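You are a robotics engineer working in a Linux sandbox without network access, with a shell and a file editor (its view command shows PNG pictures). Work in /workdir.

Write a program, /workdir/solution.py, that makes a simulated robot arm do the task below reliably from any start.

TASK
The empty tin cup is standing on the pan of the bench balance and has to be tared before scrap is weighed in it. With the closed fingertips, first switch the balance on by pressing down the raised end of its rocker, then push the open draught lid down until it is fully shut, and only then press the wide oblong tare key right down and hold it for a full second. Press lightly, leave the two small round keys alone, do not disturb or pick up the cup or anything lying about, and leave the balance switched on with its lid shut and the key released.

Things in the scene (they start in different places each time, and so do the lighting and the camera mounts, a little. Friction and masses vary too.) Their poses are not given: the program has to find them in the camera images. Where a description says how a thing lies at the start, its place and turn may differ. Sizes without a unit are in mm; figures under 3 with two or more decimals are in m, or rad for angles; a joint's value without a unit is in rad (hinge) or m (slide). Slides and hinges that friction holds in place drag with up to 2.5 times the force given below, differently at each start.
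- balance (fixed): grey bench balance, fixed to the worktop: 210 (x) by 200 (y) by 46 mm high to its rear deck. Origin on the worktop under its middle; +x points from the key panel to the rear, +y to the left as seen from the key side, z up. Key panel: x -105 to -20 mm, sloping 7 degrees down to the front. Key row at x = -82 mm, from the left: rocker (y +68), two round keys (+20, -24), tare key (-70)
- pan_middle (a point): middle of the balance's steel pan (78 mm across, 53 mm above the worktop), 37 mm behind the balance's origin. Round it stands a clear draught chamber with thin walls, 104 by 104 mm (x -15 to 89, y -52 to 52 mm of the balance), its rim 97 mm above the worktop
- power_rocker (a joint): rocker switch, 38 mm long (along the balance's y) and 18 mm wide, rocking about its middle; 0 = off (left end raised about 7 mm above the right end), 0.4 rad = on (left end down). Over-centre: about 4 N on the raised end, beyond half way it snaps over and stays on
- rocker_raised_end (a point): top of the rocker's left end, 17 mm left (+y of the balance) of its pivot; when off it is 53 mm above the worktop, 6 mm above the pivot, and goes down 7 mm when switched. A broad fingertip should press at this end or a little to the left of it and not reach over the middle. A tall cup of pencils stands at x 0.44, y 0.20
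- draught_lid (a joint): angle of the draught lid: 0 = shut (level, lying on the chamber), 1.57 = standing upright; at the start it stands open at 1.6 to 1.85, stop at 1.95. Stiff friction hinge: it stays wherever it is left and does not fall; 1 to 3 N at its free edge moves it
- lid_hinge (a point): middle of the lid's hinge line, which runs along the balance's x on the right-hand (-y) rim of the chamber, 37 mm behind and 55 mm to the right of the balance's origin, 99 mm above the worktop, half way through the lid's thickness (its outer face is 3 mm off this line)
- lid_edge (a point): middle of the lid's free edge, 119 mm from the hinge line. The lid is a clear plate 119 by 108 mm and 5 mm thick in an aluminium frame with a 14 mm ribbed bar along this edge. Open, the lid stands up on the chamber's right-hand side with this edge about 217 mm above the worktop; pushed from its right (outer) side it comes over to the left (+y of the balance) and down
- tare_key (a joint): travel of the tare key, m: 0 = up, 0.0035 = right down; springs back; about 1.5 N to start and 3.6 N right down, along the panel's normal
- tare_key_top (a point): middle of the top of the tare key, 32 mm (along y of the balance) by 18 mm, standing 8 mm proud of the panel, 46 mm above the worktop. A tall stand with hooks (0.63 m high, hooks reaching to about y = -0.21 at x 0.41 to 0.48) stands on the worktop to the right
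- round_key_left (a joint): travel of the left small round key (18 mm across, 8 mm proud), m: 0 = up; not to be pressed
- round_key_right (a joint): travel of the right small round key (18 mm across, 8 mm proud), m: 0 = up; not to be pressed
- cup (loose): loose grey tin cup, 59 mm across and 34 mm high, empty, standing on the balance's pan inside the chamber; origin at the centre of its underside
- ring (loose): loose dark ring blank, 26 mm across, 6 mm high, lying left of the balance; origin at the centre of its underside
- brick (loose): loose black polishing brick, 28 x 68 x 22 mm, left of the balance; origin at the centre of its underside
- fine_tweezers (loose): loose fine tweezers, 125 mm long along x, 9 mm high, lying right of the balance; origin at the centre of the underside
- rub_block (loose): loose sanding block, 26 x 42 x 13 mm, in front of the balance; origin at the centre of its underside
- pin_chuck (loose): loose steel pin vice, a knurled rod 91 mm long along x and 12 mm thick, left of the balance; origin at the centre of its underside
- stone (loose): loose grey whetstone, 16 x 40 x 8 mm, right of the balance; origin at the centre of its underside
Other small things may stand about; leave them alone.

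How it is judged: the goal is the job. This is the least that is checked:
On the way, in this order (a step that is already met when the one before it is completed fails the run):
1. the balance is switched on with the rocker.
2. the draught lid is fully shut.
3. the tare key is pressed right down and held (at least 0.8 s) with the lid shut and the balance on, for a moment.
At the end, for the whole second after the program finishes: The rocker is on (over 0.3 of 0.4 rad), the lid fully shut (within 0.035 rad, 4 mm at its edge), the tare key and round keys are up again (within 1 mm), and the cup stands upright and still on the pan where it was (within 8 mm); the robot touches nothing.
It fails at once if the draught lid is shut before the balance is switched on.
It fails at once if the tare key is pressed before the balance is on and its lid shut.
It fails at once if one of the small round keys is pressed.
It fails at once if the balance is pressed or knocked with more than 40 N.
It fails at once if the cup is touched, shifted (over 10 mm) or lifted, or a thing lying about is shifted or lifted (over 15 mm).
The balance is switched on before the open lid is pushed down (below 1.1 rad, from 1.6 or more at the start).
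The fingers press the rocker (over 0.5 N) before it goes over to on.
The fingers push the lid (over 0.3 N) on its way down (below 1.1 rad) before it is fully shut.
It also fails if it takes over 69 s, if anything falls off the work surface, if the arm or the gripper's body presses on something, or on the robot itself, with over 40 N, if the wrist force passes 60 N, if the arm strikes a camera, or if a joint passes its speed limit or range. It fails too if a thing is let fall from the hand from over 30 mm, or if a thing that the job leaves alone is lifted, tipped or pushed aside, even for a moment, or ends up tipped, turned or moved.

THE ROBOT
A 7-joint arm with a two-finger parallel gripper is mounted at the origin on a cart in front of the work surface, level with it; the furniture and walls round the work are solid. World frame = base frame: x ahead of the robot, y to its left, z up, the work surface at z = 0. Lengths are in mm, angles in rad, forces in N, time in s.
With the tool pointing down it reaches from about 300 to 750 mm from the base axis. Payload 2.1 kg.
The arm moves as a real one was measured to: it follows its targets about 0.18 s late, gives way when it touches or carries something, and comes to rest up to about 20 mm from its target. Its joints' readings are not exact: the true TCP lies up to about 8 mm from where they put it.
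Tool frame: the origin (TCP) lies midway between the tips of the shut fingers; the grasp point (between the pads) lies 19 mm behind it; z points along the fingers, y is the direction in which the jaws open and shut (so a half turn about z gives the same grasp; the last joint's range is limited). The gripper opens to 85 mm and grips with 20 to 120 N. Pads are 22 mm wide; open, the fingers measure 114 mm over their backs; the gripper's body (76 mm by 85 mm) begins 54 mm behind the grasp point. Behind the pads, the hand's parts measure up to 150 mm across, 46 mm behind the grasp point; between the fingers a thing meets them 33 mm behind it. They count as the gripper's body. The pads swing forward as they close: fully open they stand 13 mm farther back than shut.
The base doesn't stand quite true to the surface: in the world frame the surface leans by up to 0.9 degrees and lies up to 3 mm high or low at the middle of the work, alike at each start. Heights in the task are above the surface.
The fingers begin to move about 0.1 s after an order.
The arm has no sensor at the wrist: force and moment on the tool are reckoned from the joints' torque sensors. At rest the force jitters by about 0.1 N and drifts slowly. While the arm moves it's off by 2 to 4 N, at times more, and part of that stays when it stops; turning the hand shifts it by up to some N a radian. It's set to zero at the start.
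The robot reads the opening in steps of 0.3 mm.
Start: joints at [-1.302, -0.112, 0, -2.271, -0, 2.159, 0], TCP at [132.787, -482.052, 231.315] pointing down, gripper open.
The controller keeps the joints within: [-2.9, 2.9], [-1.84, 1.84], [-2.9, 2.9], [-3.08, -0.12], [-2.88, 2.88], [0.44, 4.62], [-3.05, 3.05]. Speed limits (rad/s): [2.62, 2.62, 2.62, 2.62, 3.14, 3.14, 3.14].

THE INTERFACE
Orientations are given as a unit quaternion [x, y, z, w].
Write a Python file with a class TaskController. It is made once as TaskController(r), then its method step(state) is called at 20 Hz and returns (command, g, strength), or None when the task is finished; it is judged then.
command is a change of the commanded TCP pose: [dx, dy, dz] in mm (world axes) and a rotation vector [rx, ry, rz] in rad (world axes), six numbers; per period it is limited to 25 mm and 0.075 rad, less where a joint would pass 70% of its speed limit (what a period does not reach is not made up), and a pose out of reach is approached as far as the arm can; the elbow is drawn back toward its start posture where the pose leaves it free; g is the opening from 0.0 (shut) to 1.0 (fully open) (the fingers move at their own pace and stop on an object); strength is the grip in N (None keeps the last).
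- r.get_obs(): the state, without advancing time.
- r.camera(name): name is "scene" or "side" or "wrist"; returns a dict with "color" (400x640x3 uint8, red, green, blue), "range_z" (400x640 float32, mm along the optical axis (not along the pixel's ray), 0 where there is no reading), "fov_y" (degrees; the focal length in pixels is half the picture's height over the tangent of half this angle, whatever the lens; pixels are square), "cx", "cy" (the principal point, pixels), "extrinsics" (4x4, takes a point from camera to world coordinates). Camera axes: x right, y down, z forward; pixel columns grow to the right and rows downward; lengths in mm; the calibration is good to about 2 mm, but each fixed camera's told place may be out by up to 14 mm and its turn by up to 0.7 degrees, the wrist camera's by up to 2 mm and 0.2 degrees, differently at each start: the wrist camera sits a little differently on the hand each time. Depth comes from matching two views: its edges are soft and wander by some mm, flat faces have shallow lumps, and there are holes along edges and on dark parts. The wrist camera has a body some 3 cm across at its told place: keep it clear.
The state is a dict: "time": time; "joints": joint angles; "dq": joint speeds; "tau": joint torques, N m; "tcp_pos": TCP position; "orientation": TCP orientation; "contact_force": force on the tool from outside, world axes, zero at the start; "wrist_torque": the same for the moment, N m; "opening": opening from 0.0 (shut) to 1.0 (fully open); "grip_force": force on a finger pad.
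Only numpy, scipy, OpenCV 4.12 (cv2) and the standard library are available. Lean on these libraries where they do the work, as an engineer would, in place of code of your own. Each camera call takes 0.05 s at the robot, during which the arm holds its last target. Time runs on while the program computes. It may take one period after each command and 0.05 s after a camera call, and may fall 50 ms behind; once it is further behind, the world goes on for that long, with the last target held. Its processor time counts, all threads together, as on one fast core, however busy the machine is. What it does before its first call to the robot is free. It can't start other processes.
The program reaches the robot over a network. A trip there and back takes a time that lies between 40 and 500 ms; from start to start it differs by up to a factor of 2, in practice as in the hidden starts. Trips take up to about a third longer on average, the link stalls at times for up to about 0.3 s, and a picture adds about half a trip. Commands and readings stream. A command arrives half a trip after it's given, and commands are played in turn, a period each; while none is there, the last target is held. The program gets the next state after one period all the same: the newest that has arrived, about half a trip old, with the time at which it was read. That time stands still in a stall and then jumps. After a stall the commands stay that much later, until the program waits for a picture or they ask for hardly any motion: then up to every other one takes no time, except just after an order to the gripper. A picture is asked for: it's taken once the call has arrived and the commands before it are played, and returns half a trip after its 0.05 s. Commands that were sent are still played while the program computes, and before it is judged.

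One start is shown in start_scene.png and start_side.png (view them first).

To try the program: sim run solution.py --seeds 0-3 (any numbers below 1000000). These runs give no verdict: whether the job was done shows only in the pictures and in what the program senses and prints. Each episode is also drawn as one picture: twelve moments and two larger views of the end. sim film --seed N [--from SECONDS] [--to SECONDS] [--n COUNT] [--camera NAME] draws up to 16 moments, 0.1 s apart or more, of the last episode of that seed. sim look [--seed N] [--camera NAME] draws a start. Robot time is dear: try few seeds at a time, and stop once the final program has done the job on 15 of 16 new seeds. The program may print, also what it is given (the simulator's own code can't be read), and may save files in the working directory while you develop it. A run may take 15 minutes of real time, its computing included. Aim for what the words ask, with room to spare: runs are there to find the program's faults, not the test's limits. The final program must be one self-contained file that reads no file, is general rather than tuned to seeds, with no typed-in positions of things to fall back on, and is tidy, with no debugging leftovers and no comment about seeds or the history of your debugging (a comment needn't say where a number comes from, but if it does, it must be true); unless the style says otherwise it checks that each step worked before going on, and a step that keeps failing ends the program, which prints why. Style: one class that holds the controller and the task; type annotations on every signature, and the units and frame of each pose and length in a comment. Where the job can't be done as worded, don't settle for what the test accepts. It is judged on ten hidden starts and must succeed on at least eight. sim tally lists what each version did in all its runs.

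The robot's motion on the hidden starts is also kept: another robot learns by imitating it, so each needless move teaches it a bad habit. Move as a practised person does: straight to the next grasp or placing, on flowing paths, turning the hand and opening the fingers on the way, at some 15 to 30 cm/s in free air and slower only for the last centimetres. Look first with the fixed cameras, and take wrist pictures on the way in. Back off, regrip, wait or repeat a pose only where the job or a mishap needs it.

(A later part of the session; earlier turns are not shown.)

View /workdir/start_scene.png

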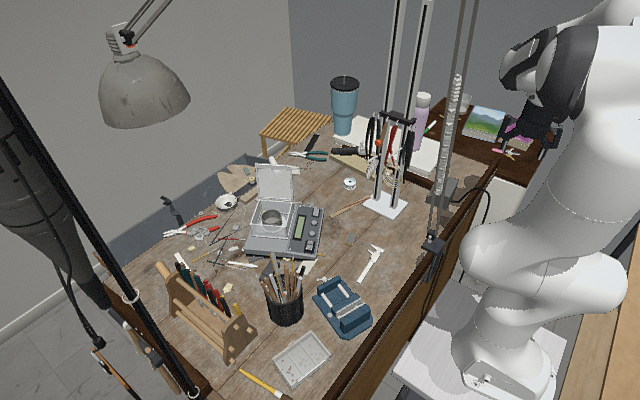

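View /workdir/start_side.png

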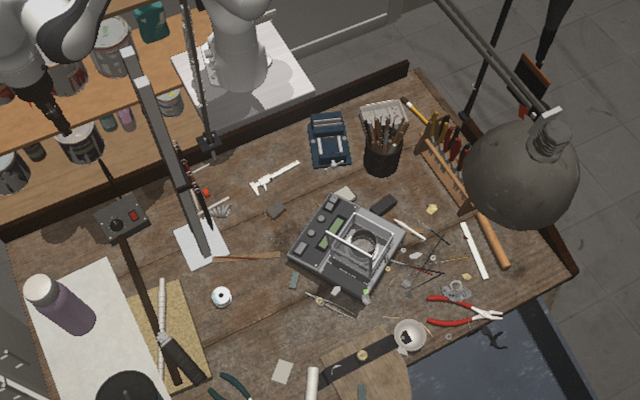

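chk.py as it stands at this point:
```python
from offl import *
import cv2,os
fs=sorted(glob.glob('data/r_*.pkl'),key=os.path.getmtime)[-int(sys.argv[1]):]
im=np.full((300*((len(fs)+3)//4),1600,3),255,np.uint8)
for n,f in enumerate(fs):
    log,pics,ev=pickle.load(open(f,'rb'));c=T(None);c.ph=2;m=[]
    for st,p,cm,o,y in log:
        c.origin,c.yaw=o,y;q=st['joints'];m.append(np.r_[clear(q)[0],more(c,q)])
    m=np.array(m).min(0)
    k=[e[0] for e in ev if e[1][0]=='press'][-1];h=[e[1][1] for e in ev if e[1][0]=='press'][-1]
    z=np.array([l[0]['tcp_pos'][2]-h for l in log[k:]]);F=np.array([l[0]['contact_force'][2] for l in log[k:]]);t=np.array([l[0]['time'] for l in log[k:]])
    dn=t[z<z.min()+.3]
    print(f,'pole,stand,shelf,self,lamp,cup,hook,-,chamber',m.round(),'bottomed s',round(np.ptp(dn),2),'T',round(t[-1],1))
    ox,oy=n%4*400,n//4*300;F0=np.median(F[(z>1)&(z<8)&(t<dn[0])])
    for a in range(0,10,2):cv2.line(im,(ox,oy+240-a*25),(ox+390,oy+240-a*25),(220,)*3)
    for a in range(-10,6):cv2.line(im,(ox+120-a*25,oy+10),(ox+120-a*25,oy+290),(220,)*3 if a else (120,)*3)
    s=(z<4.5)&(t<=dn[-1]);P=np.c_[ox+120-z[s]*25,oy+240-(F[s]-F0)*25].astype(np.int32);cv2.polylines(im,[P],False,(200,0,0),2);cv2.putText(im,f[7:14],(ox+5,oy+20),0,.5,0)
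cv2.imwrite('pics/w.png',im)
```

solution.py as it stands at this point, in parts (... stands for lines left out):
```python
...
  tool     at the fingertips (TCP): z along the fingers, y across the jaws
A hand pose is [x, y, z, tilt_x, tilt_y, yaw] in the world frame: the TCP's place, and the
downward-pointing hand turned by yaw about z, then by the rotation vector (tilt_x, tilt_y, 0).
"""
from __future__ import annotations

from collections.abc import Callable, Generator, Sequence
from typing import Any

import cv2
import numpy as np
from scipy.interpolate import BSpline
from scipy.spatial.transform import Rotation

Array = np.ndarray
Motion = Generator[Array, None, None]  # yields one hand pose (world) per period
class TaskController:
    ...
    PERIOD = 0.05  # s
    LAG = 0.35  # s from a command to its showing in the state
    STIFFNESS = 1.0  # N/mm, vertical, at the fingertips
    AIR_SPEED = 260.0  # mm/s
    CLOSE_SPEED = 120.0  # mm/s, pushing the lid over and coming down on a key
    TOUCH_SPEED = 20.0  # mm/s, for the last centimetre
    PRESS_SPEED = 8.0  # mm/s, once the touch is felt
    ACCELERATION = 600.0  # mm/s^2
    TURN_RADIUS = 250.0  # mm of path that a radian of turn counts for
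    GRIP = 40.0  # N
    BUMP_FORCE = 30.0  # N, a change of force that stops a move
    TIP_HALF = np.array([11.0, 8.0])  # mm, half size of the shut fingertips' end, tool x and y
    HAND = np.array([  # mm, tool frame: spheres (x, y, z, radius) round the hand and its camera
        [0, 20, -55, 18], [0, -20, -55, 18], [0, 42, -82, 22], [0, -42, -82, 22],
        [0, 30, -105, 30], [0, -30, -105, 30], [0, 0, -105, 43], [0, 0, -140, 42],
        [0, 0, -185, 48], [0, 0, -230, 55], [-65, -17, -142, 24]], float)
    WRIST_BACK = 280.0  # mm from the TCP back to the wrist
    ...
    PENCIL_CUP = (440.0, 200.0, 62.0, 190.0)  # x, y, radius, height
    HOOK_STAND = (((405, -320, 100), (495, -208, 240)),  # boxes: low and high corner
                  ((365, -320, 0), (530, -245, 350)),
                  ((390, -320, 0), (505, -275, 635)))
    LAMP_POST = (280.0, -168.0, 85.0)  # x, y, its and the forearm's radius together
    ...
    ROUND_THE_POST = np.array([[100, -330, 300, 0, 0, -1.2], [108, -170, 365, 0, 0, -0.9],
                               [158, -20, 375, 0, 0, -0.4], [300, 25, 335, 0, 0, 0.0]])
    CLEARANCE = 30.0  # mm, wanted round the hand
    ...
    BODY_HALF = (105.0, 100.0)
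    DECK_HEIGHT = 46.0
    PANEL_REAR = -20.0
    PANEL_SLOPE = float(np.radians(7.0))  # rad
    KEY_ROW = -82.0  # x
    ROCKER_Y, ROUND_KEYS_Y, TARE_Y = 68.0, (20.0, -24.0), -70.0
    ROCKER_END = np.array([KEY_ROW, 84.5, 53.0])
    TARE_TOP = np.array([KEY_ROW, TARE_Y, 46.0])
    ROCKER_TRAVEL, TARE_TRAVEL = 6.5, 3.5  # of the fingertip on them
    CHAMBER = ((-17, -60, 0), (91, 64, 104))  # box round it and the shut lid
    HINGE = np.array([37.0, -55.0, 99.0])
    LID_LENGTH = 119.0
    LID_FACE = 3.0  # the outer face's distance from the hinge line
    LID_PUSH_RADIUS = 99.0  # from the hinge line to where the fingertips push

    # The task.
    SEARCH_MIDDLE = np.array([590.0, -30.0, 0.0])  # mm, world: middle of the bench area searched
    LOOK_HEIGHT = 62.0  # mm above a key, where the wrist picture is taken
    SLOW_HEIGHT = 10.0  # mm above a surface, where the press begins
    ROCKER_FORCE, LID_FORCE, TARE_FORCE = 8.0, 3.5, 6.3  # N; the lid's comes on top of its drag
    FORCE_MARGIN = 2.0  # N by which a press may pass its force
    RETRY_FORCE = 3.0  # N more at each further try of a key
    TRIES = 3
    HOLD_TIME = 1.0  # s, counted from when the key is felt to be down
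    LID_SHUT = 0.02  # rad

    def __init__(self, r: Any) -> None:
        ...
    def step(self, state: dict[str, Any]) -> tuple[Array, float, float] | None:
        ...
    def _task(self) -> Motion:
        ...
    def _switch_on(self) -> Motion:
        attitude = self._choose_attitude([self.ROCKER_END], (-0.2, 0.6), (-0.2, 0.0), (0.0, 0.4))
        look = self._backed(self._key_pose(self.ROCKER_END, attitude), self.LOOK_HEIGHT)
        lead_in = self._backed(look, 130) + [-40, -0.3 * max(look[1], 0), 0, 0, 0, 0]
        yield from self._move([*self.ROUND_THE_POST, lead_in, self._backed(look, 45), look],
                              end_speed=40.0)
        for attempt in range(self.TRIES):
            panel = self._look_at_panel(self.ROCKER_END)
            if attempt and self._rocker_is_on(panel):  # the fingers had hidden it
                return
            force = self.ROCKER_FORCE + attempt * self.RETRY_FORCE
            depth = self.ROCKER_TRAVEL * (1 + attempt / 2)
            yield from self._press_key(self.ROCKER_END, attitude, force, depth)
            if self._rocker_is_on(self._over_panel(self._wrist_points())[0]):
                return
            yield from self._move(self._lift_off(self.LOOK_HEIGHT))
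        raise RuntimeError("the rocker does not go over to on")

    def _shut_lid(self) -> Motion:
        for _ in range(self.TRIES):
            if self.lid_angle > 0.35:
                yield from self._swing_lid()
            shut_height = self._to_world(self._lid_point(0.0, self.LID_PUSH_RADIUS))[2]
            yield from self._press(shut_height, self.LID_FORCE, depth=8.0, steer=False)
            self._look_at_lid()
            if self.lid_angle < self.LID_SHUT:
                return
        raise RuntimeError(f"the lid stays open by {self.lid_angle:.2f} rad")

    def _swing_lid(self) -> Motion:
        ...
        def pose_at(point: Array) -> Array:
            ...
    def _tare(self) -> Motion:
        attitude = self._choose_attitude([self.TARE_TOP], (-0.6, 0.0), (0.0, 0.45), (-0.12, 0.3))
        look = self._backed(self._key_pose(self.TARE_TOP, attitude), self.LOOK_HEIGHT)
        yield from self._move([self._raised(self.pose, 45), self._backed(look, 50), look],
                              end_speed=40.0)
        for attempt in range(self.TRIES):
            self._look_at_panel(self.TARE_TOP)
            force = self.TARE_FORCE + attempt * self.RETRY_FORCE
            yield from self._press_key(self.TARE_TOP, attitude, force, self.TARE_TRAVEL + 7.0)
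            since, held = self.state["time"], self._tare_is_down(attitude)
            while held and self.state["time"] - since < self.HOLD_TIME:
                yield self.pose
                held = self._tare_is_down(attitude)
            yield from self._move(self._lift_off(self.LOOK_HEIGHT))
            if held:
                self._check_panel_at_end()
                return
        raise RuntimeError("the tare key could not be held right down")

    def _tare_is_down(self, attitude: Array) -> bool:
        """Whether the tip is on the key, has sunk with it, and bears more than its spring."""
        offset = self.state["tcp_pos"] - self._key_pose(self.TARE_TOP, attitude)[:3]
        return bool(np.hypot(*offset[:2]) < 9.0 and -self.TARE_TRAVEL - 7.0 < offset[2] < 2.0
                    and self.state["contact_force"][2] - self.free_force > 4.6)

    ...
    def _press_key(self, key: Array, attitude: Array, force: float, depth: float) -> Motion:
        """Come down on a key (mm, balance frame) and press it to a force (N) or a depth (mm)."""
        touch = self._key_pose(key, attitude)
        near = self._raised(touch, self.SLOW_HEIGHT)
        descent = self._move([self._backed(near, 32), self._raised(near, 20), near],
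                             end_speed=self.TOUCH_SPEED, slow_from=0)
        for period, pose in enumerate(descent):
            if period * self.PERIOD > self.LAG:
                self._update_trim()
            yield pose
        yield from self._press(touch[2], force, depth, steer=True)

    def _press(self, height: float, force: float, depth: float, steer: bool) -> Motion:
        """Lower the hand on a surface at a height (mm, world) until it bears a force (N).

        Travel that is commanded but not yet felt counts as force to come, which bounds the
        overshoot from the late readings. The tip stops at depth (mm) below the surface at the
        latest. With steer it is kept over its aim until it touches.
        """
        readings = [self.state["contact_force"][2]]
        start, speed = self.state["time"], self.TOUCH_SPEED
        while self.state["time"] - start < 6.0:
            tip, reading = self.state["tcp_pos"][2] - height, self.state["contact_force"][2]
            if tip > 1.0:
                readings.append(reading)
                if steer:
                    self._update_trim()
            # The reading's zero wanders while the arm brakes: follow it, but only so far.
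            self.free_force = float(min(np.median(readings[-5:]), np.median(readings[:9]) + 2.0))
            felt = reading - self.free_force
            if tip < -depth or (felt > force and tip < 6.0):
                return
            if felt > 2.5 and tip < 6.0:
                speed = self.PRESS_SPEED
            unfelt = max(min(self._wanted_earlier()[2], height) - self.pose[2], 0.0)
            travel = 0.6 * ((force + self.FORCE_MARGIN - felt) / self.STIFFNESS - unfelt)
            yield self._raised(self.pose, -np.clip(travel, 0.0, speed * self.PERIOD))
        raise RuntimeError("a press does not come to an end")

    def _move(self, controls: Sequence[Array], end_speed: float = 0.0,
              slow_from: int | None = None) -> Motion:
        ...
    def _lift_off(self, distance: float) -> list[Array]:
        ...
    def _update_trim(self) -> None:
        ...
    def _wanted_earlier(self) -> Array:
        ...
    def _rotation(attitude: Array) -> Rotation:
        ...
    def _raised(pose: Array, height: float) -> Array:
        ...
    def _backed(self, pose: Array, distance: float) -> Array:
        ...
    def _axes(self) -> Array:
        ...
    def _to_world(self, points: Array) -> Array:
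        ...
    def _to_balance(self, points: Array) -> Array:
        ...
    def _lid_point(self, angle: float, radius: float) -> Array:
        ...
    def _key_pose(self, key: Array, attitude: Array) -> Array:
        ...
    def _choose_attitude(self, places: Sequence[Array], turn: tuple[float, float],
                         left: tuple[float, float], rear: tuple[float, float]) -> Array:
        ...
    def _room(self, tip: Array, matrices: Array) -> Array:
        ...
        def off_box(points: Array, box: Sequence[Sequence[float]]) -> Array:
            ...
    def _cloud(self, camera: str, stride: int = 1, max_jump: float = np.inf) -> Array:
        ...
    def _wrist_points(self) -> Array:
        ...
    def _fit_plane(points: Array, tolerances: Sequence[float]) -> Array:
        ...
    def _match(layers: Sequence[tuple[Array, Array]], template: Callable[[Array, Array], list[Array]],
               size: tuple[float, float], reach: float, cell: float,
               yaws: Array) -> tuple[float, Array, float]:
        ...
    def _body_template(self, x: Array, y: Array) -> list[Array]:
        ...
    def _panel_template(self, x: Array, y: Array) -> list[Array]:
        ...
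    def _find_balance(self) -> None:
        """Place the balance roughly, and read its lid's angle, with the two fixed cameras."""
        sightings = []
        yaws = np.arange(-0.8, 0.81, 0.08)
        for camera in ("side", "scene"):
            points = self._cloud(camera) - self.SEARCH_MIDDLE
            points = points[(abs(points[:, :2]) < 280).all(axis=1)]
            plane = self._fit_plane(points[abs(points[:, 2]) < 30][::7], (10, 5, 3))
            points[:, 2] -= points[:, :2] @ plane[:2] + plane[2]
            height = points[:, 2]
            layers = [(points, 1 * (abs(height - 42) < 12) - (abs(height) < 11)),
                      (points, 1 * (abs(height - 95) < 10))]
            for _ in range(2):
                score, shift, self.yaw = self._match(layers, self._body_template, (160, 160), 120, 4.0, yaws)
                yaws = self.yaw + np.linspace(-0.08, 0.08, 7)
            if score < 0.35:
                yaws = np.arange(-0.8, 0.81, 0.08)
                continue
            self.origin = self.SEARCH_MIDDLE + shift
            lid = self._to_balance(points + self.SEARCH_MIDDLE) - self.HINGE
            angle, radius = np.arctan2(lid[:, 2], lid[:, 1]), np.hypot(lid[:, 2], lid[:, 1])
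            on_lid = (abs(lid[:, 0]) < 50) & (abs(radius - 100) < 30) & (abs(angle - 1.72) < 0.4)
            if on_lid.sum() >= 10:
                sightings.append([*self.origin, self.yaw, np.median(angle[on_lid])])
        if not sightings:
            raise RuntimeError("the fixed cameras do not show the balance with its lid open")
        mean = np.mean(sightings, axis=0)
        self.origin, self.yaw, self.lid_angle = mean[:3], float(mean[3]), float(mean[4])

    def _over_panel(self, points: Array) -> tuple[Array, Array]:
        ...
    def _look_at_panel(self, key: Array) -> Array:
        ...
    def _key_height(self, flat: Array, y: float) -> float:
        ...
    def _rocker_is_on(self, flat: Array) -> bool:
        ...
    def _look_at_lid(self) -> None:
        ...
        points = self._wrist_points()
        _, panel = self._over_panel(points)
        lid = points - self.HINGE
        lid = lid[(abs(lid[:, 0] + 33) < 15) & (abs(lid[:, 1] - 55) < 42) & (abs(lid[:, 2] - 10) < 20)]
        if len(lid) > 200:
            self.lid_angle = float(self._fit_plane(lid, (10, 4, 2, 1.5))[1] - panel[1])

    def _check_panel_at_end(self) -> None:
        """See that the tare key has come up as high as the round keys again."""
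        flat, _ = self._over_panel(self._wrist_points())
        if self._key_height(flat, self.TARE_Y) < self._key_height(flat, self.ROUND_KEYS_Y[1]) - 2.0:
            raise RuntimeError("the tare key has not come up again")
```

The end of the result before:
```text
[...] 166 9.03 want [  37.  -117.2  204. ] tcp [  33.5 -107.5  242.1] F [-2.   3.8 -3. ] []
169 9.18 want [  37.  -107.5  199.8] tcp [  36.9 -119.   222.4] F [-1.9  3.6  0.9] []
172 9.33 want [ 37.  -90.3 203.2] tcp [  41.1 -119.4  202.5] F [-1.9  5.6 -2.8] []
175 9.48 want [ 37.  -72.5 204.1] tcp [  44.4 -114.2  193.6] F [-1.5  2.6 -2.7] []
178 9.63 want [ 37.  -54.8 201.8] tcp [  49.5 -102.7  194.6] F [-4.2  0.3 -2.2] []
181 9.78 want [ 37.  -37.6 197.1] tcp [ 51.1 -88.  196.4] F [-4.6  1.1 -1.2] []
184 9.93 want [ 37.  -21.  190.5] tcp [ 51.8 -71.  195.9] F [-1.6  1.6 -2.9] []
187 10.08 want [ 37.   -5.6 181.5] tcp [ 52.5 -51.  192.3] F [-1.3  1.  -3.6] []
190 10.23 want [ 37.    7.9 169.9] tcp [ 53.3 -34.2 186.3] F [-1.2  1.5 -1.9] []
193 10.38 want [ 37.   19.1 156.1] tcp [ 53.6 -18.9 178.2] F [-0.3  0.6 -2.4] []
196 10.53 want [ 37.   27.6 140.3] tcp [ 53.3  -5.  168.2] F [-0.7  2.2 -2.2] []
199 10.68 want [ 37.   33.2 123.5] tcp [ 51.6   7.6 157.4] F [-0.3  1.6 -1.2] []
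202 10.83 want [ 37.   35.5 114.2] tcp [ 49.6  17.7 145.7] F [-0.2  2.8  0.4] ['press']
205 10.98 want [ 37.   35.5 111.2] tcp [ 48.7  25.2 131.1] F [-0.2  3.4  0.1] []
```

```bash
cd /workdir; python3 - <<'E'
s=open('solution.py').read()
def rep(a,b):
    global s
    assert s.count(a)==1,(s.count(a),a)
    s=s.replace(a,b)
rep("""        look = self._backed(self._key_pose(self.ROCKER_END, attitude), self.LOOK_HEIGHT)
""","""        # From a little behind the key row the fingers hide less of it.
        look = self._backed(self._key_pose(self.ROCKER_END + [10, 0, 0], attitude), self.LOOK_HEIGHT)
""")
rep("""            if self._rocker_is_on(self._over_panel(self._wrist_points())[0]):
                return
""","""            with suppress(RuntimeError):  # a leaning hand can hide the panel: then look from above
                if self._rocker_is_on(self._over_panel(self._wrist_points())[0]):
                    return
""")
rep("from typing import Any","from contextlib import suppress\nfrom typing import Any")
rep("""        yield from self._press(touch[2], force, depth, steer=True)
""","""        yield from self._press(touch[2], force, depth, steer=True)
        # The offset is mostly joint friction, which holds for this key only: the next move sheds it.
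        self.pose, self.trim = self.pose + np.r_[self.trim, 0, 0, 0], np.zeros(3)
""")
rep("    ROCKER_TRAVEL, TARE_TRAVEL = 6.5, 3.5  # of the fingertip on them\n","")
rep("    FORCE_MARGIN =","    ROCKER_DEPTH, LID_DEPTH, TARE_DEPTH = 6.5, 8.0, 12.0  # mm below the top, where a press ends\n    FORCE_MARGIN =")
rep("self.ROCKER_TRAVEL","self.ROCKER_DEPTH")
rep("force, self.TARE_TRAVEL + 7.0)","force, self.TARE_DEPTH)")
rep("-self.TARE_TRAVEL - 7.0 <","-self.TARE_DEPTH <")
rep("depth=8.0, steer","self.LID_DEPTH, steer")
rep("start, speed = self.state[\"time\"], self.TOUCH_SPEED","start, speed, felt = self.state[\"time\"], self.TOUCH_SPEED, 0.0")
rep("""            felt = reading - self.free_force
            if tip < -depth or (felt > force and tip < 6.0):""","""            felt_before, felt = felt, reading - self.free_force
            if tip < -depth or (min(felt, felt_before) > force and tip < 6.0):""")
rep("= 8.0, 3.5, 6.3","= 8.0, 3.2, 6.0")
rep("""        yaws = np.arange(-0.8, 0.81, 0.08)
        for camera""","""        for camera""")
rep("""            for _ in range(2):
                score, shift, self.yaw = self._match(layers, self._body_template, (160, 160), 120, 4.0, yaws)
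                yaws = self.yaw + np.linspace(-0.08, 0.08, 7)
            if score < 0.35:
                yaws = np.arange(-0.8, 0.81, 0.08)
                continue
""","""            match = partial(self._match, layers, self._body_template, (160, 160), 140, 4.0)
            rough_yaw = self.yaw if sightings else match(np.arange(-0.8, 0.81, 0.08))[2]
            score, shift, self.yaw = match(rough_yaw + np.linspace(-0.08, 0.08, 7))
            if score < 0.35:
                continue
""")
rep("< 280).all","< 300).all")
rep("from typing import Any","from functools import partial\nfrom typing import Any")
rep("_check_panel_at_end(self)","_check_tare_released(self)");rep("self._check_panel_at_end()","self._check_tare_released()")
open('solution.py','w').write(s)
E
sed -i 's/_check_panel_at_end/_check_tare_released/' offl.py
cat solution.py hook.py > dev.py; sim run dev.py --seeds 11-13; python3 chk.py 3; cat solution.py
```

```text
seed 11: ran (19.12 s, 0.09 s of it while the program computed)
  peaks (forces smoothed over 0.04 s; joint_speed as a share of its limit): {'wrist_N': 10.07, 'joint_speed': 0.35}
  printed:
    [0 t=0.00] coarse [640.0, -118.0, 0.0] -0.027 1.642
    [0 t=0.00] att [0.0, 0.0, 0.0] room 56.0
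    [90 t=4.91] panel [649.1, -113.7, 4.5] -0.027 score 0.758 shift [9.0, 4.5] h [12.4, 7.3, 6.5, 6.9, 7.1]
    [101 t=5.64] press 58.308
    [131 t=7.14] pressed F 10.101 dz -7.008 xyerr [-0.8, -0.7, 5.6] trim [5.0, -2.5, 0.0]
    [131 t=7.14] rocker 12.53
    [131 t=7.14] att [-0.34, -0.0, 0.0] room 34.0
    [204 t=10.97] press 106.478
    [224 t=11.97] pressed F 3.304 dz 1.867 xyerr [1.6, -0.1, 6.8] trim [0.0, 0.0, 0.0]
    [224 t=11.97] lid 0.003
    [224 t=11.97] att [-0.28, 0.04, 0.0] room 31.0
    [246 t=13.26] panel [643.1, -115.1, 4.0] -0.027 score 0.872 shift [-6.0, -1.5] h [7.7, 12.4, 6.7, 6.8, 6.8]
    [258 t=14.05] press 53.355
    [296 t=15.95] pressed F 6.353 dz -4.809 xyerr [-1.7, 1.0, 9.1] trim [2.1, -5.2, 0.0]
    Done: balance on, lid shut, tare key held and released.
    id 1093.23
seed 12: ran (19.58 s, 0.06 s of it while the program computed)
  peaks (forces smoothed over 0.04 s; joint_speed as a share of its limit): {'wrist_N': 8.98, 'joint_speed': 0.4}
  printed:
    [0 t=0.00] coarse [610.0, 34.0, 0.0] 0.16 1.684
    [0 t=0.00] att [0.2, 0.2, -0.1] room 31.0
    [90 t=4.98] panel [624.9, 35.9, 4.9] 0.19 score 0.657 shift [15.0, -3.0] h [12.3, 7.8, 6.8, 6.8, 6.7]
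    [101 t=5.79] press 62.091
    [136 t=7.54] pressed F 3.495 dz -6.634 xyerr [-0.6, -0.9, 9.7] trim [1.3, -0.5, 0.0]
    [136 t=7.54] rocker 12.338
    [136 t=7.54] att [0.0, 0.0, 0.0] room 47.0
    [210 t=11.50] press 106.937
    [233 t=12.65] pressed F 3.507 dz -0.936 xyerr [3.5, -2.0, 8.8] trim [0.0, 0.0, 0.0]
    [233 t=12.65] lid 0.0
    [233 t=12.65] att [0.0, -0.02, 0.0] room 51.0
    [256 t=14.06] panel [617.5, 34.4, 5.4] 0.19 score 0.828 shift [-7.5, 0.0] h [7.6, 12.1, 6.7, 6.8, 7.0]
    [268 t=14.92] press 52.125
    [296 t=16.32] pressed F 6.706 dz -5.18 xyerr [-1.2, 1.4, 7.9] trim [2.8, 1.8, 0.0]
    Done: balance on, lid shut, tare key held and released.
    id 1105.30
seed 13: ran (19.78 s, 0.05 s of it while the program computed)
  peaks (forces smoothed over 0.04 s; joint_speed as a share of its limit): {'wrist_N': 11.65, 'joint_speed': 0.35}
  printed:
    [0 t=0.00] coarse [650.0, -60.0, 0.0] -0.027 1.636
    [0 t=0.00] att [0.0, 0.0, 0.0] room 56.0
    [91 t=4.94] panel [668.0, -58.3, 6.7] 0.018 score 0.706 shift [18.0, -1.5] h [12.3, 7.3, 6.6, 6.9, 7.2]
    [102 t=5.70] press 60.541
    [131 t=7.15] pressed F -0.21 dz -7.164 xyerr [1.1, -0.5, 9.5] trim [9.4, -1.6, 0.0]
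    [131 t=7.15] rocker 12.139
    [131 t=7.15] att [-0.11, 0.0, 0.0] room 34.0
    [203 t=11.08] press 108.668
    [240 t=12.93] pressed F 3.977 dz -2.284 xyerr [3.0, -1.7, 10.3] trim [0.0, 0.0, 0.0]
    [240 t=12.93] lid 0.003
    [240 t=12.93] att [-0.11, -0.01, 0.0] room 34.0
    [262 t=14.23] panel [660.5, -61.4, 5.9] 0.018 score 0.831 shift [-7.5, -3.0] h [7.5, 12.3, 6.7, 6.9, 7.1]
    [274 t=15.03] press 53.516
    [305 t=16.58] pressed F 6.465 dz -6.403 xyerr [-1.6, -0.5, 8.1] trim [1.8, -5.1, 0.0]
    Done: balance on, lid shut, tare key held and released.
    id 1112.19
seed 11 drawn, picture: /workdir/pics/film_29_11.png
seed 12 drawn, picture: /workdir/pics/film_29_12.png
seed 13 drawn, picture: /workdir/pics/film_29_13.png
3 run
data/r_1105.30.pkl pole,stand,shelf,self,lamp,cup,hook,-,chamber [ 33. 110.  26.  96.  43.  33. 107.  99.  24.] bottomed s 1.46 T 18.0
data/r_1112.19.pkl pole,stand,shelf,self,lamp,cup,hook,-,chamber [ 6. 63. 26. 96. 63. 90. 65. 99. 30.] bottomed s 1.45 T 18.2
data/r_1093.23.pkl pole,stand,shelf,self,lamp,cup,hook,-,chamber [ 19.  23.  26.  96.  62. 133.  25.  99.  28.] bottomed s 1.85 T 17.6
"""Tare a bench balance with the shut fingertips: rocker on, lid shut, tare key held.

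Lengths are in mm, angles in rad, forces in N, times in s. Frames:
  world    the robot's base frame: x ahead, y left, z up
  balance  on the worktop under the balance's middle: x to its rear, y left, z up
  tool     at the fingertips (TCP): z along the fingers, y across the jaws
A hand pose is [x, y, z, tilt_x, tilt_y, yaw] in the world frame: the TCP's place, and the
downward-pointing hand turned by yaw about z, then by the rotation vector (tilt_x, tilt_y, 0).
"""
from __future__ import annotations

from collections.abc import Callable, Generator, Sequence
from contextlib import suppress
from functools import partial
from typing import Any

import cv2
import numpy as np
from scipy.interpolate import BSpline
from scipy.spatial.transform import Rotation

Array = np.ndarray
Motion = Generator[Array, None, None]  # yields one hand pose (world) per period


class TaskController:
    """Finds the balance, then works its rocker, lid and tare key, checking each step."""

    # The arm.
    PERIOD = 0.05  # s
    LAG = 0.35  # s from a command to its showing in the state
    STIFFNESS = 1.0  # N/mm, vertical, at the fingertips
    AIR_SPEED = 260.0  # mm/s
    CLOSE_SPEED = 120.0  # mm/s, pushing the lid over and coming down on a key
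    TOUCH_SPEED = 20.0  # mm/s, for the last centimetre
    PRESS_SPEED = 8.0  # mm/s, once the touch is felt
    ACCELERATION = 600.0  # mm/s^2
    TURN_RADIUS = 250.0  # mm of path that a radian of turn counts for
    GRIP = 40.0  # N
    BUMP_FORCE = 30.0  # N, a change of force that stops a move
    TIP_HALF = np.array([11.0, 8.0])  # mm, half size of the shut fingertips' end, tool x and y
    HAND = np.array([  # mm, tool frame: spheres (x, y, z, radius) round the hand and its camera
        [0, 20, -55, 18], [0, -20, -55, 18], [0, 42, -82, 22], [0, -42, -82, 22],
        [0, 30, -105, 30], [0, -30, -105, 30], [0, 0, -105, 43], [0, 0, -140, 42],
        [0, 0, -185, 48], [0, 0, -230, 55], [-65, -17, -142, 24]], float)
    WRIST_BACK = 280.0  # mm from the TCP back to the wrist

    # Fixtures to keep clear of; mm, world frame.
    PENCIL_CUP = (440.0, 200.0, 62.0, 190.0)  # x, y, radius, height
    HOOK_STAND = (((405, -320, 100), (495, -208, 240)),  # boxes: low and high corner
                  ((365, -320, 0), (530, -245, 350)),
                  ((390, -320, 0), (505, -275, 635)))
    LAMP_POST = (280.0, -168.0, 85.0)  # x, y, its and the forearm's radius together
    # Spline control poses (world) that draw the hand in between the base and the lamp's post.
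    ROUND_THE_POST = np.array([[100, -330, 300, 0, 0, -1.2], [108, -170, 365, 0, 0, -0.9],
                               [158, -20, 375, 0, 0, -0.4], [300, 25, 335, 0, 0, 0.0]])
    CLEARANCE = 30.0  # mm, wanted round the hand

    # The balance; mm, balance frame.
    BODY_HALF = (105.0, 100.0)
    DECK_HEIGHT = 46.0
    PANEL_REAR = -20.0
    PANEL_SLOPE = float(np.radians(7.0))  # rad
    KEY_ROW = -82.0  # x
    ROCKER_Y, ROUND_KEYS_Y, TARE_Y = 68.0, (20.0, -24.0), -70.0
    ROCKER_END = np.array([KEY_ROW, 84.5, 53.0])
    TARE_TOP = np.array([KEY_ROW, TARE_Y, 46.0])
    CHAMBER = ((-17, -60, 0), (91, 64, 104))  # box round it and the shut lid
    HINGE = np.array([37.0, -55.0, 99.0])
    LID_LENGTH = 119.0
    LID_FACE = 3.0  # the outer face's distance from the hinge line
    LID_PUSH_RADIUS = 99.0  # from the hinge line to where the fingertips push

    # The task.
    SEARCH_MIDDLE = np.array([590.0, -30.0, 0.0])  # mm, world: middle of the bench area searched
    LOOK_HEIGHT = 62.0  # mm above a key, where the wrist picture is taken
    SLOW_HEIGHT = 10.0  # mm above a surface, where the press begins
    ROCKER_FORCE, LID_FORCE, TARE_FORCE = 8.0, 3.2, 6.0  # N; the lid's comes on top of its drag
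    ROCKER_DEPTH, LID_DEPTH, TARE_DEPTH = 6.5, 8.0, 12.0  # mm below the top, where a press ends
    FORCE_MARGIN = 2.0  # N by which a press may pass its force
    RETRY_FORCE = 3.0  # N more at each further try of a key
    TRIES = 3
    HOLD_TIME = 1.0  # s, counted from when the key is felt to be down
    LID_SHUT = 0.02  # rad

    def __init__(self, r: Any) -> None:
        cv2.setNumThreads(1)
        self.robot = r
        self.state: dict[str, Any] = {}
        self.pose = np.zeros(6)  # the hand pose wanted now, world
        self.command = np.zeros(6)  # the hand pose last commanded, world
        self.trim = np.zeros(3)  # mm, world: added to the pose to make up for the arm's offset
        self.history: list[tuple[float, Array]] = []  # time and wanted TCP place (mm, world)
        self.origin = np.zeros(3)  # mm, world: the balance's origin
        self.yaw = 0.0  # rad, world: the balance's turn
        self.lid_angle = 0.0  # rad, as last seen
        self.free_force = 0.0  # N, world z: the force read just before the present touch
        self.task = self._task()

    # ------------------------------------------------------------------ the task

    def step(self, state: dict[str, Any]) -> tuple[Array, float, float] | None:
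        """Return the next change of pose (mm and rad, world axes), the opening and the grip."""
        self.state = state
        try:
            self.pose = next(self.task)
        except StopIteration:
            return None
        self.history.append((state["time"], self.pose[:3].copy()))
        target = self.pose + np.r_[self.trim, 0, 0, 0]
        turn = self._rotation(target[3:]) * self._rotation(self.command[3:]).inv()
        change = np.r_[target[:3] - self.command[:3], turn.as_rotvec()]
        self.command = target
        return change, 0.0, self.GRIP

    def _task(self) -> Motion:
        tool_x = Rotation.from_quat(self.state["orientation"]).apply([1, 0, 0])
        self.pose = np.r_[self.state["tcp_pos"], 0, 0, np.arctan2(tool_x[1], tool_x[0])]
        self.command = self.pose.copy()
        try:
            self._find_balance()
            yield from self._switch_on()
            yield from self._shut_lid()
            yield from self._tare()
            print("Done: balance on, lid shut, tare key held and released.")
        except RuntimeError as fault:
            print(f"Stopped: {fault}.")
            for _ in range(15 if self.history else 0):  # take the fingers off whatever they touch
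                yield self._raised(self.pose, 2.0)

    def _switch_on(self) -> Motion:
        attitude = self._choose_attitude([self.ROCKER_END], (-0.2, 0.6), (-0.2, 0.0), (0.0, 0.4))
        # From a little behind the key row the fingers hide less of it.
        look = self._backed(self._key_pose(self.ROCKER_END + [10, 0, 0], attitude), self.LOOK_HEIGHT)
        lead_in = self._backed(look, 130) + [-40, -0.3 * max(look[1], 0), 0, 0, 0, 0]
        yield from self._move([*self.ROUND_THE_POST, lead_in, self._backed(look, 45), look],
                              end_speed=40.0)
        for attempt in range(self.TRIES):
            panel = self._look_at_panel(self.ROCKER_END)
            if attempt and self._rocker_is_on(panel):  # the fingers had hidden it
                return
            force = self.ROCKER_FORCE + attempt * self.RETRY_FORCE
            depth = self.ROCKER_DEPTH * (1 + attempt / 2)
            yield from self._press_key(self.ROCKER_END, attitude, force, depth)
            with suppress(RuntimeError):  # a leaning hand can hide the panel: then look from above
                if self._rocker_is_on(self._over_panel(self._wrist_points())[0]):
                    return
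            yield from self._move(self._lift_off(self.LOOK_HEIGHT))
        raise RuntimeError("the rocker does not go over to on")

    def _shut_lid(self) -> Motion:
        for _ in range(self.TRIES):
            if self.lid_angle > 0.35:
                yield from self._swing_lid()
            shut_height = self._to_world(self._lid_point(0.0, self.LID_PUSH_RADIUS))[2]
            yield from self._press(shut_height, self.LID_FORCE, self.LID_DEPTH, steer=False)
            self._look_at_lid()
            if self.lid_angle < self.LID_SHUT:
                return
        raise RuntimeError(f"the lid stays open by {self.lid_angle:.2f} rad")

    def _swing_lid(self) -> Motion:
        """Go over the lid's top edge and down behind it, then bring it over along its arc."""
        radius, behind = self.LID_PUSH_RADIUS, self.lid_angle + 0.3
        ends = [self._lid_point(behind, radius), self._lid_point(0.0, radius)]
        attitude = self._choose_attitude(ends, (0.0, 0.0), (0.0, 0.45), (0.0, 0.0))
        edge = self._rotation(attitude).apply([0, -self.TIP_HALF[1], 0])  # the tip's left edge

        def pose_at(point: Array) -> Array:
            """The hand pose (world) with the tip's left edge at a point (mm, balance frame)."""
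            return np.r_[self._to_world(point) - edge, attitude]

        top = self._lid_point(self.lid_angle, self.LID_LENGTH)
        over = [*self._lift_off(80), pose_at(top + [-45, 85, 35]),
                pose_at(top + [-10, 5, 45]), pose_at(top + [0, -32, 22])]
        angles = np.linspace(behind, self.SLOW_HEIGHT / radius, 12)
        # While the lid leans against the fingers' backs the tip stays shallow, clear of the knuckles.
        lean = -(attitude @ self._axes())[0]
        radii = radius + 14 * np.maximum(angles + lean - np.pi / 2, 0)
        arc = [pose_at(self._lid_point(*polar)) for polar in zip(angles, radii)]
        yield from self._move(over + arc, end_speed=self.TOUCH_SPEED, slow_from=len(over))

    def _tare(self) -> Motion:
        attitude = self._choose_attitude([self.TARE_TOP], (-0.6, 0.0), (0.0, 0.45), (-0.12, 0.3))
        look = self._backed(self._key_pose(self.TARE_TOP, attitude), self.LOOK_HEIGHT)
        yield from self._move([self._raised(self.pose, 45), self._backed(look, 50), look],
                              end_speed=40.0)
        for attempt in range(self.TRIES):
            self._look_at_panel(self.TARE_TOP)
            force = self.TARE_FORCE + attempt * self.RETRY_FORCE
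            yield from self._press_key(self.TARE_TOP, attitude, force, self.TARE_DEPTH)
            since, held = self.state["time"], self._tare_is_down(attitude)
            while held and self.state["time"] - since < self.HOLD_TIME:
                yield self.pose
                held = self._tare_is_down(attitude)
            yield from self._move(self._lift_off(self.LOOK_HEIGHT))
            if held:
                self._check_tare_released()
                return
        raise RuntimeError("the tare key could not be held right down")

    def _tare_is_down(self, attitude: Array) -> bool:
        """Whether the tip is on the key, has sunk with it, and bears more than its spring."""
        offset = self.state["tcp_pos"] - self._key_pose(self.TARE_TOP, attitude)[:3]
        return bool(np.hypot(*offset[:2]) < 9.0 and -self.TARE_DEPTH < offset[2] < 2.0
                    and self.state["contact_force"][2] - self.free_force > 4.6)

    # ------------------------------------------------------------------ motion

    def _press_key(self, key: Array, attitude: Array, force: float, depth: float) -> Motion:
< truncated lines 275-335 >
...N * s
        speed = np.sqrt(np.maximum(1.0, np.minimum(
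            np.minimum.accumulate(limit ** 2 - gain) + gain,
            np.minimum.accumulate((limit ** 2 + gain)[::-1])[::-1] - gain)))
        times = np.r_[0, np.cumsum(2 * lengths / (speed[1:] + speed[:-1]))]
        force = self.state["contact_force"]
        for t in np.linspace(0, times[-1], int(np.ceil(times[-1] / self.PERIOD)) + 1)[1:]:
            if np.linalg.norm(self.state["contact_force"] - force) > self.BUMP_FORCE:
                raise RuntimeError("the hand has run into something")
            yield np.array([np.interp(t, times, column) for column in path.T])

    def _lift_off(self, distance: float) -> list[Array]:
        """Control poses (world) that leave a surface straight up, then draw back a distance (mm)."""
        clear = self._raised(self.pose, 20)
        return [clear, self._backed(clear, distance - 15)]

    def _update_trim(self) -> None:
        """Move the trim against the horizontal following error, once for each fresh state."""
        error = (self._wanted_earlier() - self.state["tcp_pos"]) * [1, 1, 0]
        if self.state["time"] > self.history[-1][0]:
            self.trim = np.clip(self.trim + 0.1 * np.clip(error, -6, 6), -25, 25)

    def _wanted_earlier(self) -> Array:
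        """The wanted TCP place (mm, world) that the newest state should show."""
        seen = self.state["time"] - self.LAG
        return next((place for t, place in reversed(self.history) if t <= seen), self.history[0][1])

    # ------------------------------------------------------------------ geometry

    @staticmethod
    def _rotation(attitude: Array) -> Rotation:
        """Tool-to-world rotation of one or many attitudes (tilt_x, tilt_y, yaw; rad, world)."""
        return (Rotation.from_rotvec(attitude * [1, 1, 0]) * Rotation.from_rotvec(attitude * [0, 0, 1])
                * Rotation.from_rotvec([np.pi, 0, 0]))

    @staticmethod
    def _raised(pose: Array, height: float) -> Array:
        """A hand pose (world) moved up by a height (mm)."""
        return pose + [0, 0, height, 0, 0, 0]

    def _backed(self, pose: Array, distance: float) -> Array:
        """A hand pose (world) drawn back along its fingers by a distance (mm)."""
        return pose + np.r_[self._rotation(pose[3:]).apply([0, 0, -distance]), 0, 0, 0]

    def _axes(self) -> Array:
        """The balance's axes as columns, world frame."""
        return Rotation.from_rotvec([0, 0, self.yaw]).as_matrix()

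    def _to_world(self, points: Array) -> Array:
        """Points (mm) from the balance frame to the world frame."""
        return points @ self._axes().T + self.origin

    def _to_balance(self, points: Array) -> Array:
        """Points (mm) from the world frame to the balance frame."""
        return (points - self.origin) @ self._axes()

    def _lid_point(self, angle: float, radius: float) -> Array:
        """The point (mm, balance frame) of the lid's outer face at a radius (mm) from its hinge."""
        c, s = np.cos(angle), np.sin(angle)
        return self.HINGE + [0, radius * c - self.LID_FACE * s, radius * s + self.LID_FACE * c]

    def _key_pose(self, key: Array, attitude: Array) -> Array:
        """The hand pose (world) that sets the tip's lower part on a key's top (mm, balance frame)."""
        rotation = self._rotation(attitude)
        normal = self._axes() @ [-np.sin(self.PANEL_SLOPE), 0, np.cos(self.PANEL_SLOPE)]
        rise = rotation.inv().apply(normal)[:2]  # of the tip's end face off the panel, per mm
        lower_part = rotation.apply(np.r_[-0.7 * self.TIP_HALF * np.tanh(rise / 0.2), 0])
        lowest = abs(rise) @ self.TIP_HALF + lower_part @ normal
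        return np.r_[self._to_world(key) - lower_part + [0, 0, lowest], attitude]

    def _choose_attitude(self, places: Sequence[Array], turn: tuple[float, float],
                         left: tuple[float, float], rear: tuple[float, float]) -> Array:
        """The most upright attitude (world) that leaves room round the hand.

        The tip is to be at each of the places (mm, balance frame). turn, left and rear bound
        (rad) the hand's yaw against the balance and its lean to the balance's left and rear.
        """
        ranges = [np.unique(np.linspace(*bounds, 9)) for bounds in (turn, left, rear)]
        turns, lefts, rears = (grid.ravel() for grid in np.meshgrid(*ranges))
        attitudes = np.c_[-lefts, rears, turns + self.yaw] @ self._axes().T
        matrices = self._rotation(attitudes).as_matrix()
        room = np.min([self._room(self._to_world(place), matrices) for place in places], axis=0)
        cost = np.maximum(self.CLEARANCE - room, 0) + 25 * turns ** 2 + 60 * (lefts ** 2 + rears ** 2)
        return attitudes[np.argmin(cost)]

    def _room(self, tip: Array, matrices: Array) -> Array:
        """Free space (mm) round the hand for a tip place (mm, world) and each tool rotation."""
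        centres = tip + np.einsum("nij,kj->nki", matrices, self.HAND[:, :3])

        def off_box(points: Array, box: Sequence[Sequence[float]]) -> Array:
            """Distance (mm) of points from a box in the same frame."""
            return np.linalg.norm(points - np.clip(points, *box), axis=-1)

        x, y, radius, height = self.PENCIL_CUP
        beside = np.hypot(centres[..., 0] - x, centres[..., 1] - y) - radius
        gaps = [np.hypot(np.maximum(beside, 0), np.maximum(centres[..., 2] - height, 0)),
                off_box(self._to_balance(centres), self.CHAMBER) + 0.4 * self.CLEARANCE,
                *(off_box(centres, box) for box in self.HOOK_STAND)]
        wrist = tip - self.WRIST_BACK * matrices[:, :, 2]
        x, y, radius = self.LAMP_POST
        forearm = (x * wrist[:, 1] - y * wrist[:, 0]) / np.hypot(wrist[:, 0], wrist[:, 1]) - radius
        return np.minimum((np.min(gaps, axis=0) - self.HAND[:, 3]).min(axis=1), forearm)

    # ------------------------------------------------------------------ seeing

    def _cloud(self, camera: str, stride: int = 1, max_jump: float = np.inf) -> Array:
        """A camera's points (mm, world), less those at depth jumps over max_jump (mm)."""
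        picture = self.robot.camera(camera)
        depth = picture["range_z"]
        jump = cv2.morphologyEx(depth, cv2.MORPH_GRADIENT, np.ones((3, 3), np.uint8))
        v, u = (stride * i for i in np.nonzero(((depth > 0) & (jump < max_jump))[::stride, ::stride]))
        focal = depth.shape[0] / 2 / np.tan(np.radians(picture["fov_y"]) / 2)
        rays = np.c_[(u - picture["cx"]) / focal, (v - picture["cy"]) / focal, np.ones(len(u))]
        extrinsics = np.asarray(picture["extrinsics"])
        return (rays * depth[v, u, None]) @ extrinsics[:3, :3].T + extrinsics[:3, 3]

    def _wrist_points(self) -> Array:
        """The wrist camera's points (mm, balance frame)."""
        return self._to_balance(self._cloud("wrist", stride=2, max_jump=12.0))

    @staticmethod
    def _fit_plane(points: Array, tolerances: Sequence[float]) -> Array:
        """(a, b, c) of the plane z = a x + b y + c that most of the points (mm) lie on."""
        design = np.c_[points[:, :2], np.ones(len(points))]
        plane = np.array([0, 0, np.median(points[:, 2]) if len(points) else 0])
        for tolerance in tolerances:
            near = abs(points[:, 2] - design @ plane) < tolerance
            if near.sum() < 60:
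                raise RuntimeError("a surface is not where it should be seen")
            plane = np.linalg.lstsq(design[near], points[near, 2], rcond=None)[0]
        return plane

    @staticmethod
    def _match(layers: Sequence[tuple[Array, Array]], template: Callable[[Array, Array], list[Array]],
               size: tuple[float, float], reach: float, cell: float,
               yaws: Array) -> tuple[float, Array, float]:
        """Lay a plan-view template over layers of labelled points (mm) near their frame's origin.

        size is the template's half extent, reach the shift searched and cell the raster (all mm).
        Returns the score (1 = every template cell agrees), the shift (mm) and the yaw (rad).
        """
        half, slack = np.ceil(np.array(size) / cell).astype(int), int(reach / cell)
        shape = 2 * (half + slack) + 1
        image = np.zeros((*shape, len(layers)), np.float32)
        for k, (points, labels) in enumerate(layers):
            index = np.rint(points[:, :2] / cell).astype(int) + half + slack
            keep = ((index >= 0) & (index < shape)).all(axis=1) & (labels != 0)
            image[index[keep, 0], index[keep, 1], k] = labels[keep]
        x, y = np.mgrid[-half[0]:half[0] + 1, -half[1]:half[1] + 1].astype(np.float32) * cell
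        best = (-np.inf, np.zeros(3), 0.0)
        for yaw in yaws:
            c, s = float(np.cos(yaw)), float(np.sin(yaw))
            pattern = np.dstack(template(c * x + s * y, c * y - s * x)).astype(np.float32)
            _, peak, _, (j, i) = cv2.minMaxLoc(cv2.matchTemplate(image, pattern, cv2.TM_CCORR))
            score = peak / float(abs(pattern).sum())
            if score > best[0]:
                best = (score, np.array([i - slack, j - slack, 0.0]) * cell, float(yaw))
        return best

    def _body_template(self, x: Array, y: Array) -> list[Array]:
        """Plan of the balance (mm, balance frame): its deck against the worktop, and the rim."""
        body = np.maximum(abs(x) - self.BODY_HALF[0], abs(y) - self.BODY_HALF[1])
        rim = np.maximum(abs(x - self.HINGE[0]), abs(y)) - 52
        return [np.where(body < 0, 1, -1) * (body < 16) * (rim > 0), 2 * (abs(rim) < 5)]

    def _panel_template(self, x: Array, y: Array) -> list[Array]:
        """Plan of the key row (mm from its middle): keys against panel, panel against worktop."""
        keys = np.min([np.maximum(abs(x) - 9, abs(y - self.ROCKER_Y) - 19),
                       np.maximum(abs(x) - 9, abs(y - self.TARE_Y) - 16),
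                       *(np.hypot(x, y - middle) - 9 for middle in self.ROUND_KEYS_Y)], axis=0)
        body = np.maximum(-x - self.KEY_ROW - self.BODY_HALF[0], abs(y) - self.BODY_HALF[1])
        return [-np.clip(keys / 1.5, -1, 1) * (keys < 6), -0.5 * np.sign(body) * (abs(body) < 5) * (x < 15)]

    def _find_balance(self) -> None:
        """Place the balance roughly, and read its lid's angle, with the two fixed cameras."""
        sightings = []
        for camera in ("side", "scene"):
            points = self._cloud(camera) - self.SEARCH_MIDDLE
            points = points[(abs(points[:, :2]) < 300).all(axis=1)]
            plane = self._fit_plane(points[abs(points[:, 2]) < 30][::7], (10, 5, 3))
            points[:, 2] -= points[:, :2] @ plane[:2] + plane[2]
            height = points[:, 2]
            layers = [(points, 1 * (abs(height - 42) < 12) - (abs(height) < 11)),
                      (points, 1 * (abs(height - 95) < 10))]
            match = partial(self._match, layers, self._body_template, (160, 160), 140, 4.0)
            rough_yaw = self.yaw if sightings else match(np.arange(-0.8, 0.81, 0.08))[2]
            score, shift, self.yaw = match(rough_yaw + np.linspace(-0.08, 0.08, 7))
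            if score < 0.35:
                continue
            self.origin = self.SEARCH_MIDDLE + shift
            lid = self._to_balance(points + self.SEARCH_MIDDLE) - self.HINGE
            angle, radius = np.arctan2(lid[:, 2], lid[:, 1]), np.hypot(lid[:, 2], lid[:, 1])
            on_lid = (abs(lid[:, 0]) < 50) & (abs(radius - 100) < 30) & (abs(angle - 1.72) < 0.4)
            if on_lid.sum() >= 10:
                sightings.append([*self.origin, self.yaw, np.median(angle[on_lid])])
        if not sightings:
            raise RuntimeError("the fixed cameras do not show the balance with its lid open")
        mean = np.mean(sightings, axis=0)
        self.origin, self.yaw, self.lid_angle = mean[:3], float(mean[3]), float(mean[4])

    def _over_panel(self, points: Array) -> tuple[Array, Array]:
        """Points (mm, balance frame) with z counted from the key panel as seen in them.

        Also returns the plane (a, b, c) by which that panel departs from the expected one.
        """
        flat = points.copy()
        flat[:, 2] -= self.DECK_HEIGHT + (flat[:, 0] - self.PANEL_REAR) * np.tan(self.PANEL_SLOPE)
        panel = (abs(flat[:, 0] + 68) < 32) & (abs(flat[:, 1]) < 90) & (abs(flat[:, 2]) < 20)
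        plane = self._fit_plane(flat[panel], (4, 2.5, 1.5, 1.5))
        flat[:, 2] -= flat[:, :2] @ plane[:2] + plane[2]
        return flat, plane

    def _look_at_panel(self, key: Array) -> Array:
        """Correct the balance's pose from a wrist picture, truest at a key (mm, balance frame).

        Returns the picture's points (mm, balance frame) with z counted from the panel.
        """
        seen = self._wrist_points()
        cloud = self._to_world(seen)
        flat, _ = self._over_panel(seen)
        row = np.array([self.KEY_ROW, 0, 0])
        points, height = flat - row, flat[:, 2]
        layers = [(points, 1 * (abs(height - 11) < 7) - (abs(height) < 4)),
                  (points, 1 * (abs(height) < 4) - (height < -12))]
        score, shift, turn = self._match(layers, self._panel_template, (42, 112), 36, 1.5,
                                         np.linspace(-0.12, 0.12, 17))
        if score < 0.25:
            raise RuntimeError("the wrist camera does not show the key row")
        row_middle = self._to_world(row + shift)
        self.yaw += turn
        self.origin = row_middle - self._axes() @ row
        flat, plane = self._over_panel(self._to_balance(cloud))
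        self.origin[2] += plane @ [key[0], key[1], 1]
        return flat

    def _key_height(self, flat: Array, y: float) -> float:
        """Height (mm) over the panel of the key row's top at y (mm, balance frame); nan if hidden."""
        patch = (abs(flat[:, 0] - self.KEY_ROW) < 6) & (abs(flat[:, 1] - y) < 4) & (abs(flat[:, 2]) < 19)
        return float(np.median(flat[patch, 2])) if patch.sum() >= 8 else np.nan

    def _rocker_is_on(self, flat: Array) -> bool:
        """Whether the rocker's right end has come up, in points as _over_panel gives them."""
        return self._key_height(flat, self.ROCKER_Y - 12) > 10.0

    def _look_at_lid(self) -> None:
        """Read the angle of the lowered lid against the key panel; keep the old one if unseen."""
        points = self._wrist_points()
        _, panel = self._over_panel(points)
        lid = points - self.HINGE
        lid = lid[(abs(lid[:, 0] + 33) < 15) & (abs(lid[:, 1] - 55) < 42) & (abs(lid[:, 2] - 10) < 20)]
        if len(lid) > 200:
            self.lid_angle = float(self._fit_plane(lid, (10, 4, 2, 1.5))[1] - panel[1])

    def _check_tare_released(self) -> None:
        """See that the tare key has come up as high as the round keys again."""
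        flat, _ = self._over_panel(self._wrist_points())
        if self._key_height(flat, self.TARE_Y) < self._key_height(flat, self.ROUND_KEYS_Y[1]) - 2.0:
            raise RuntimeError("the tare key has not come up again")
```

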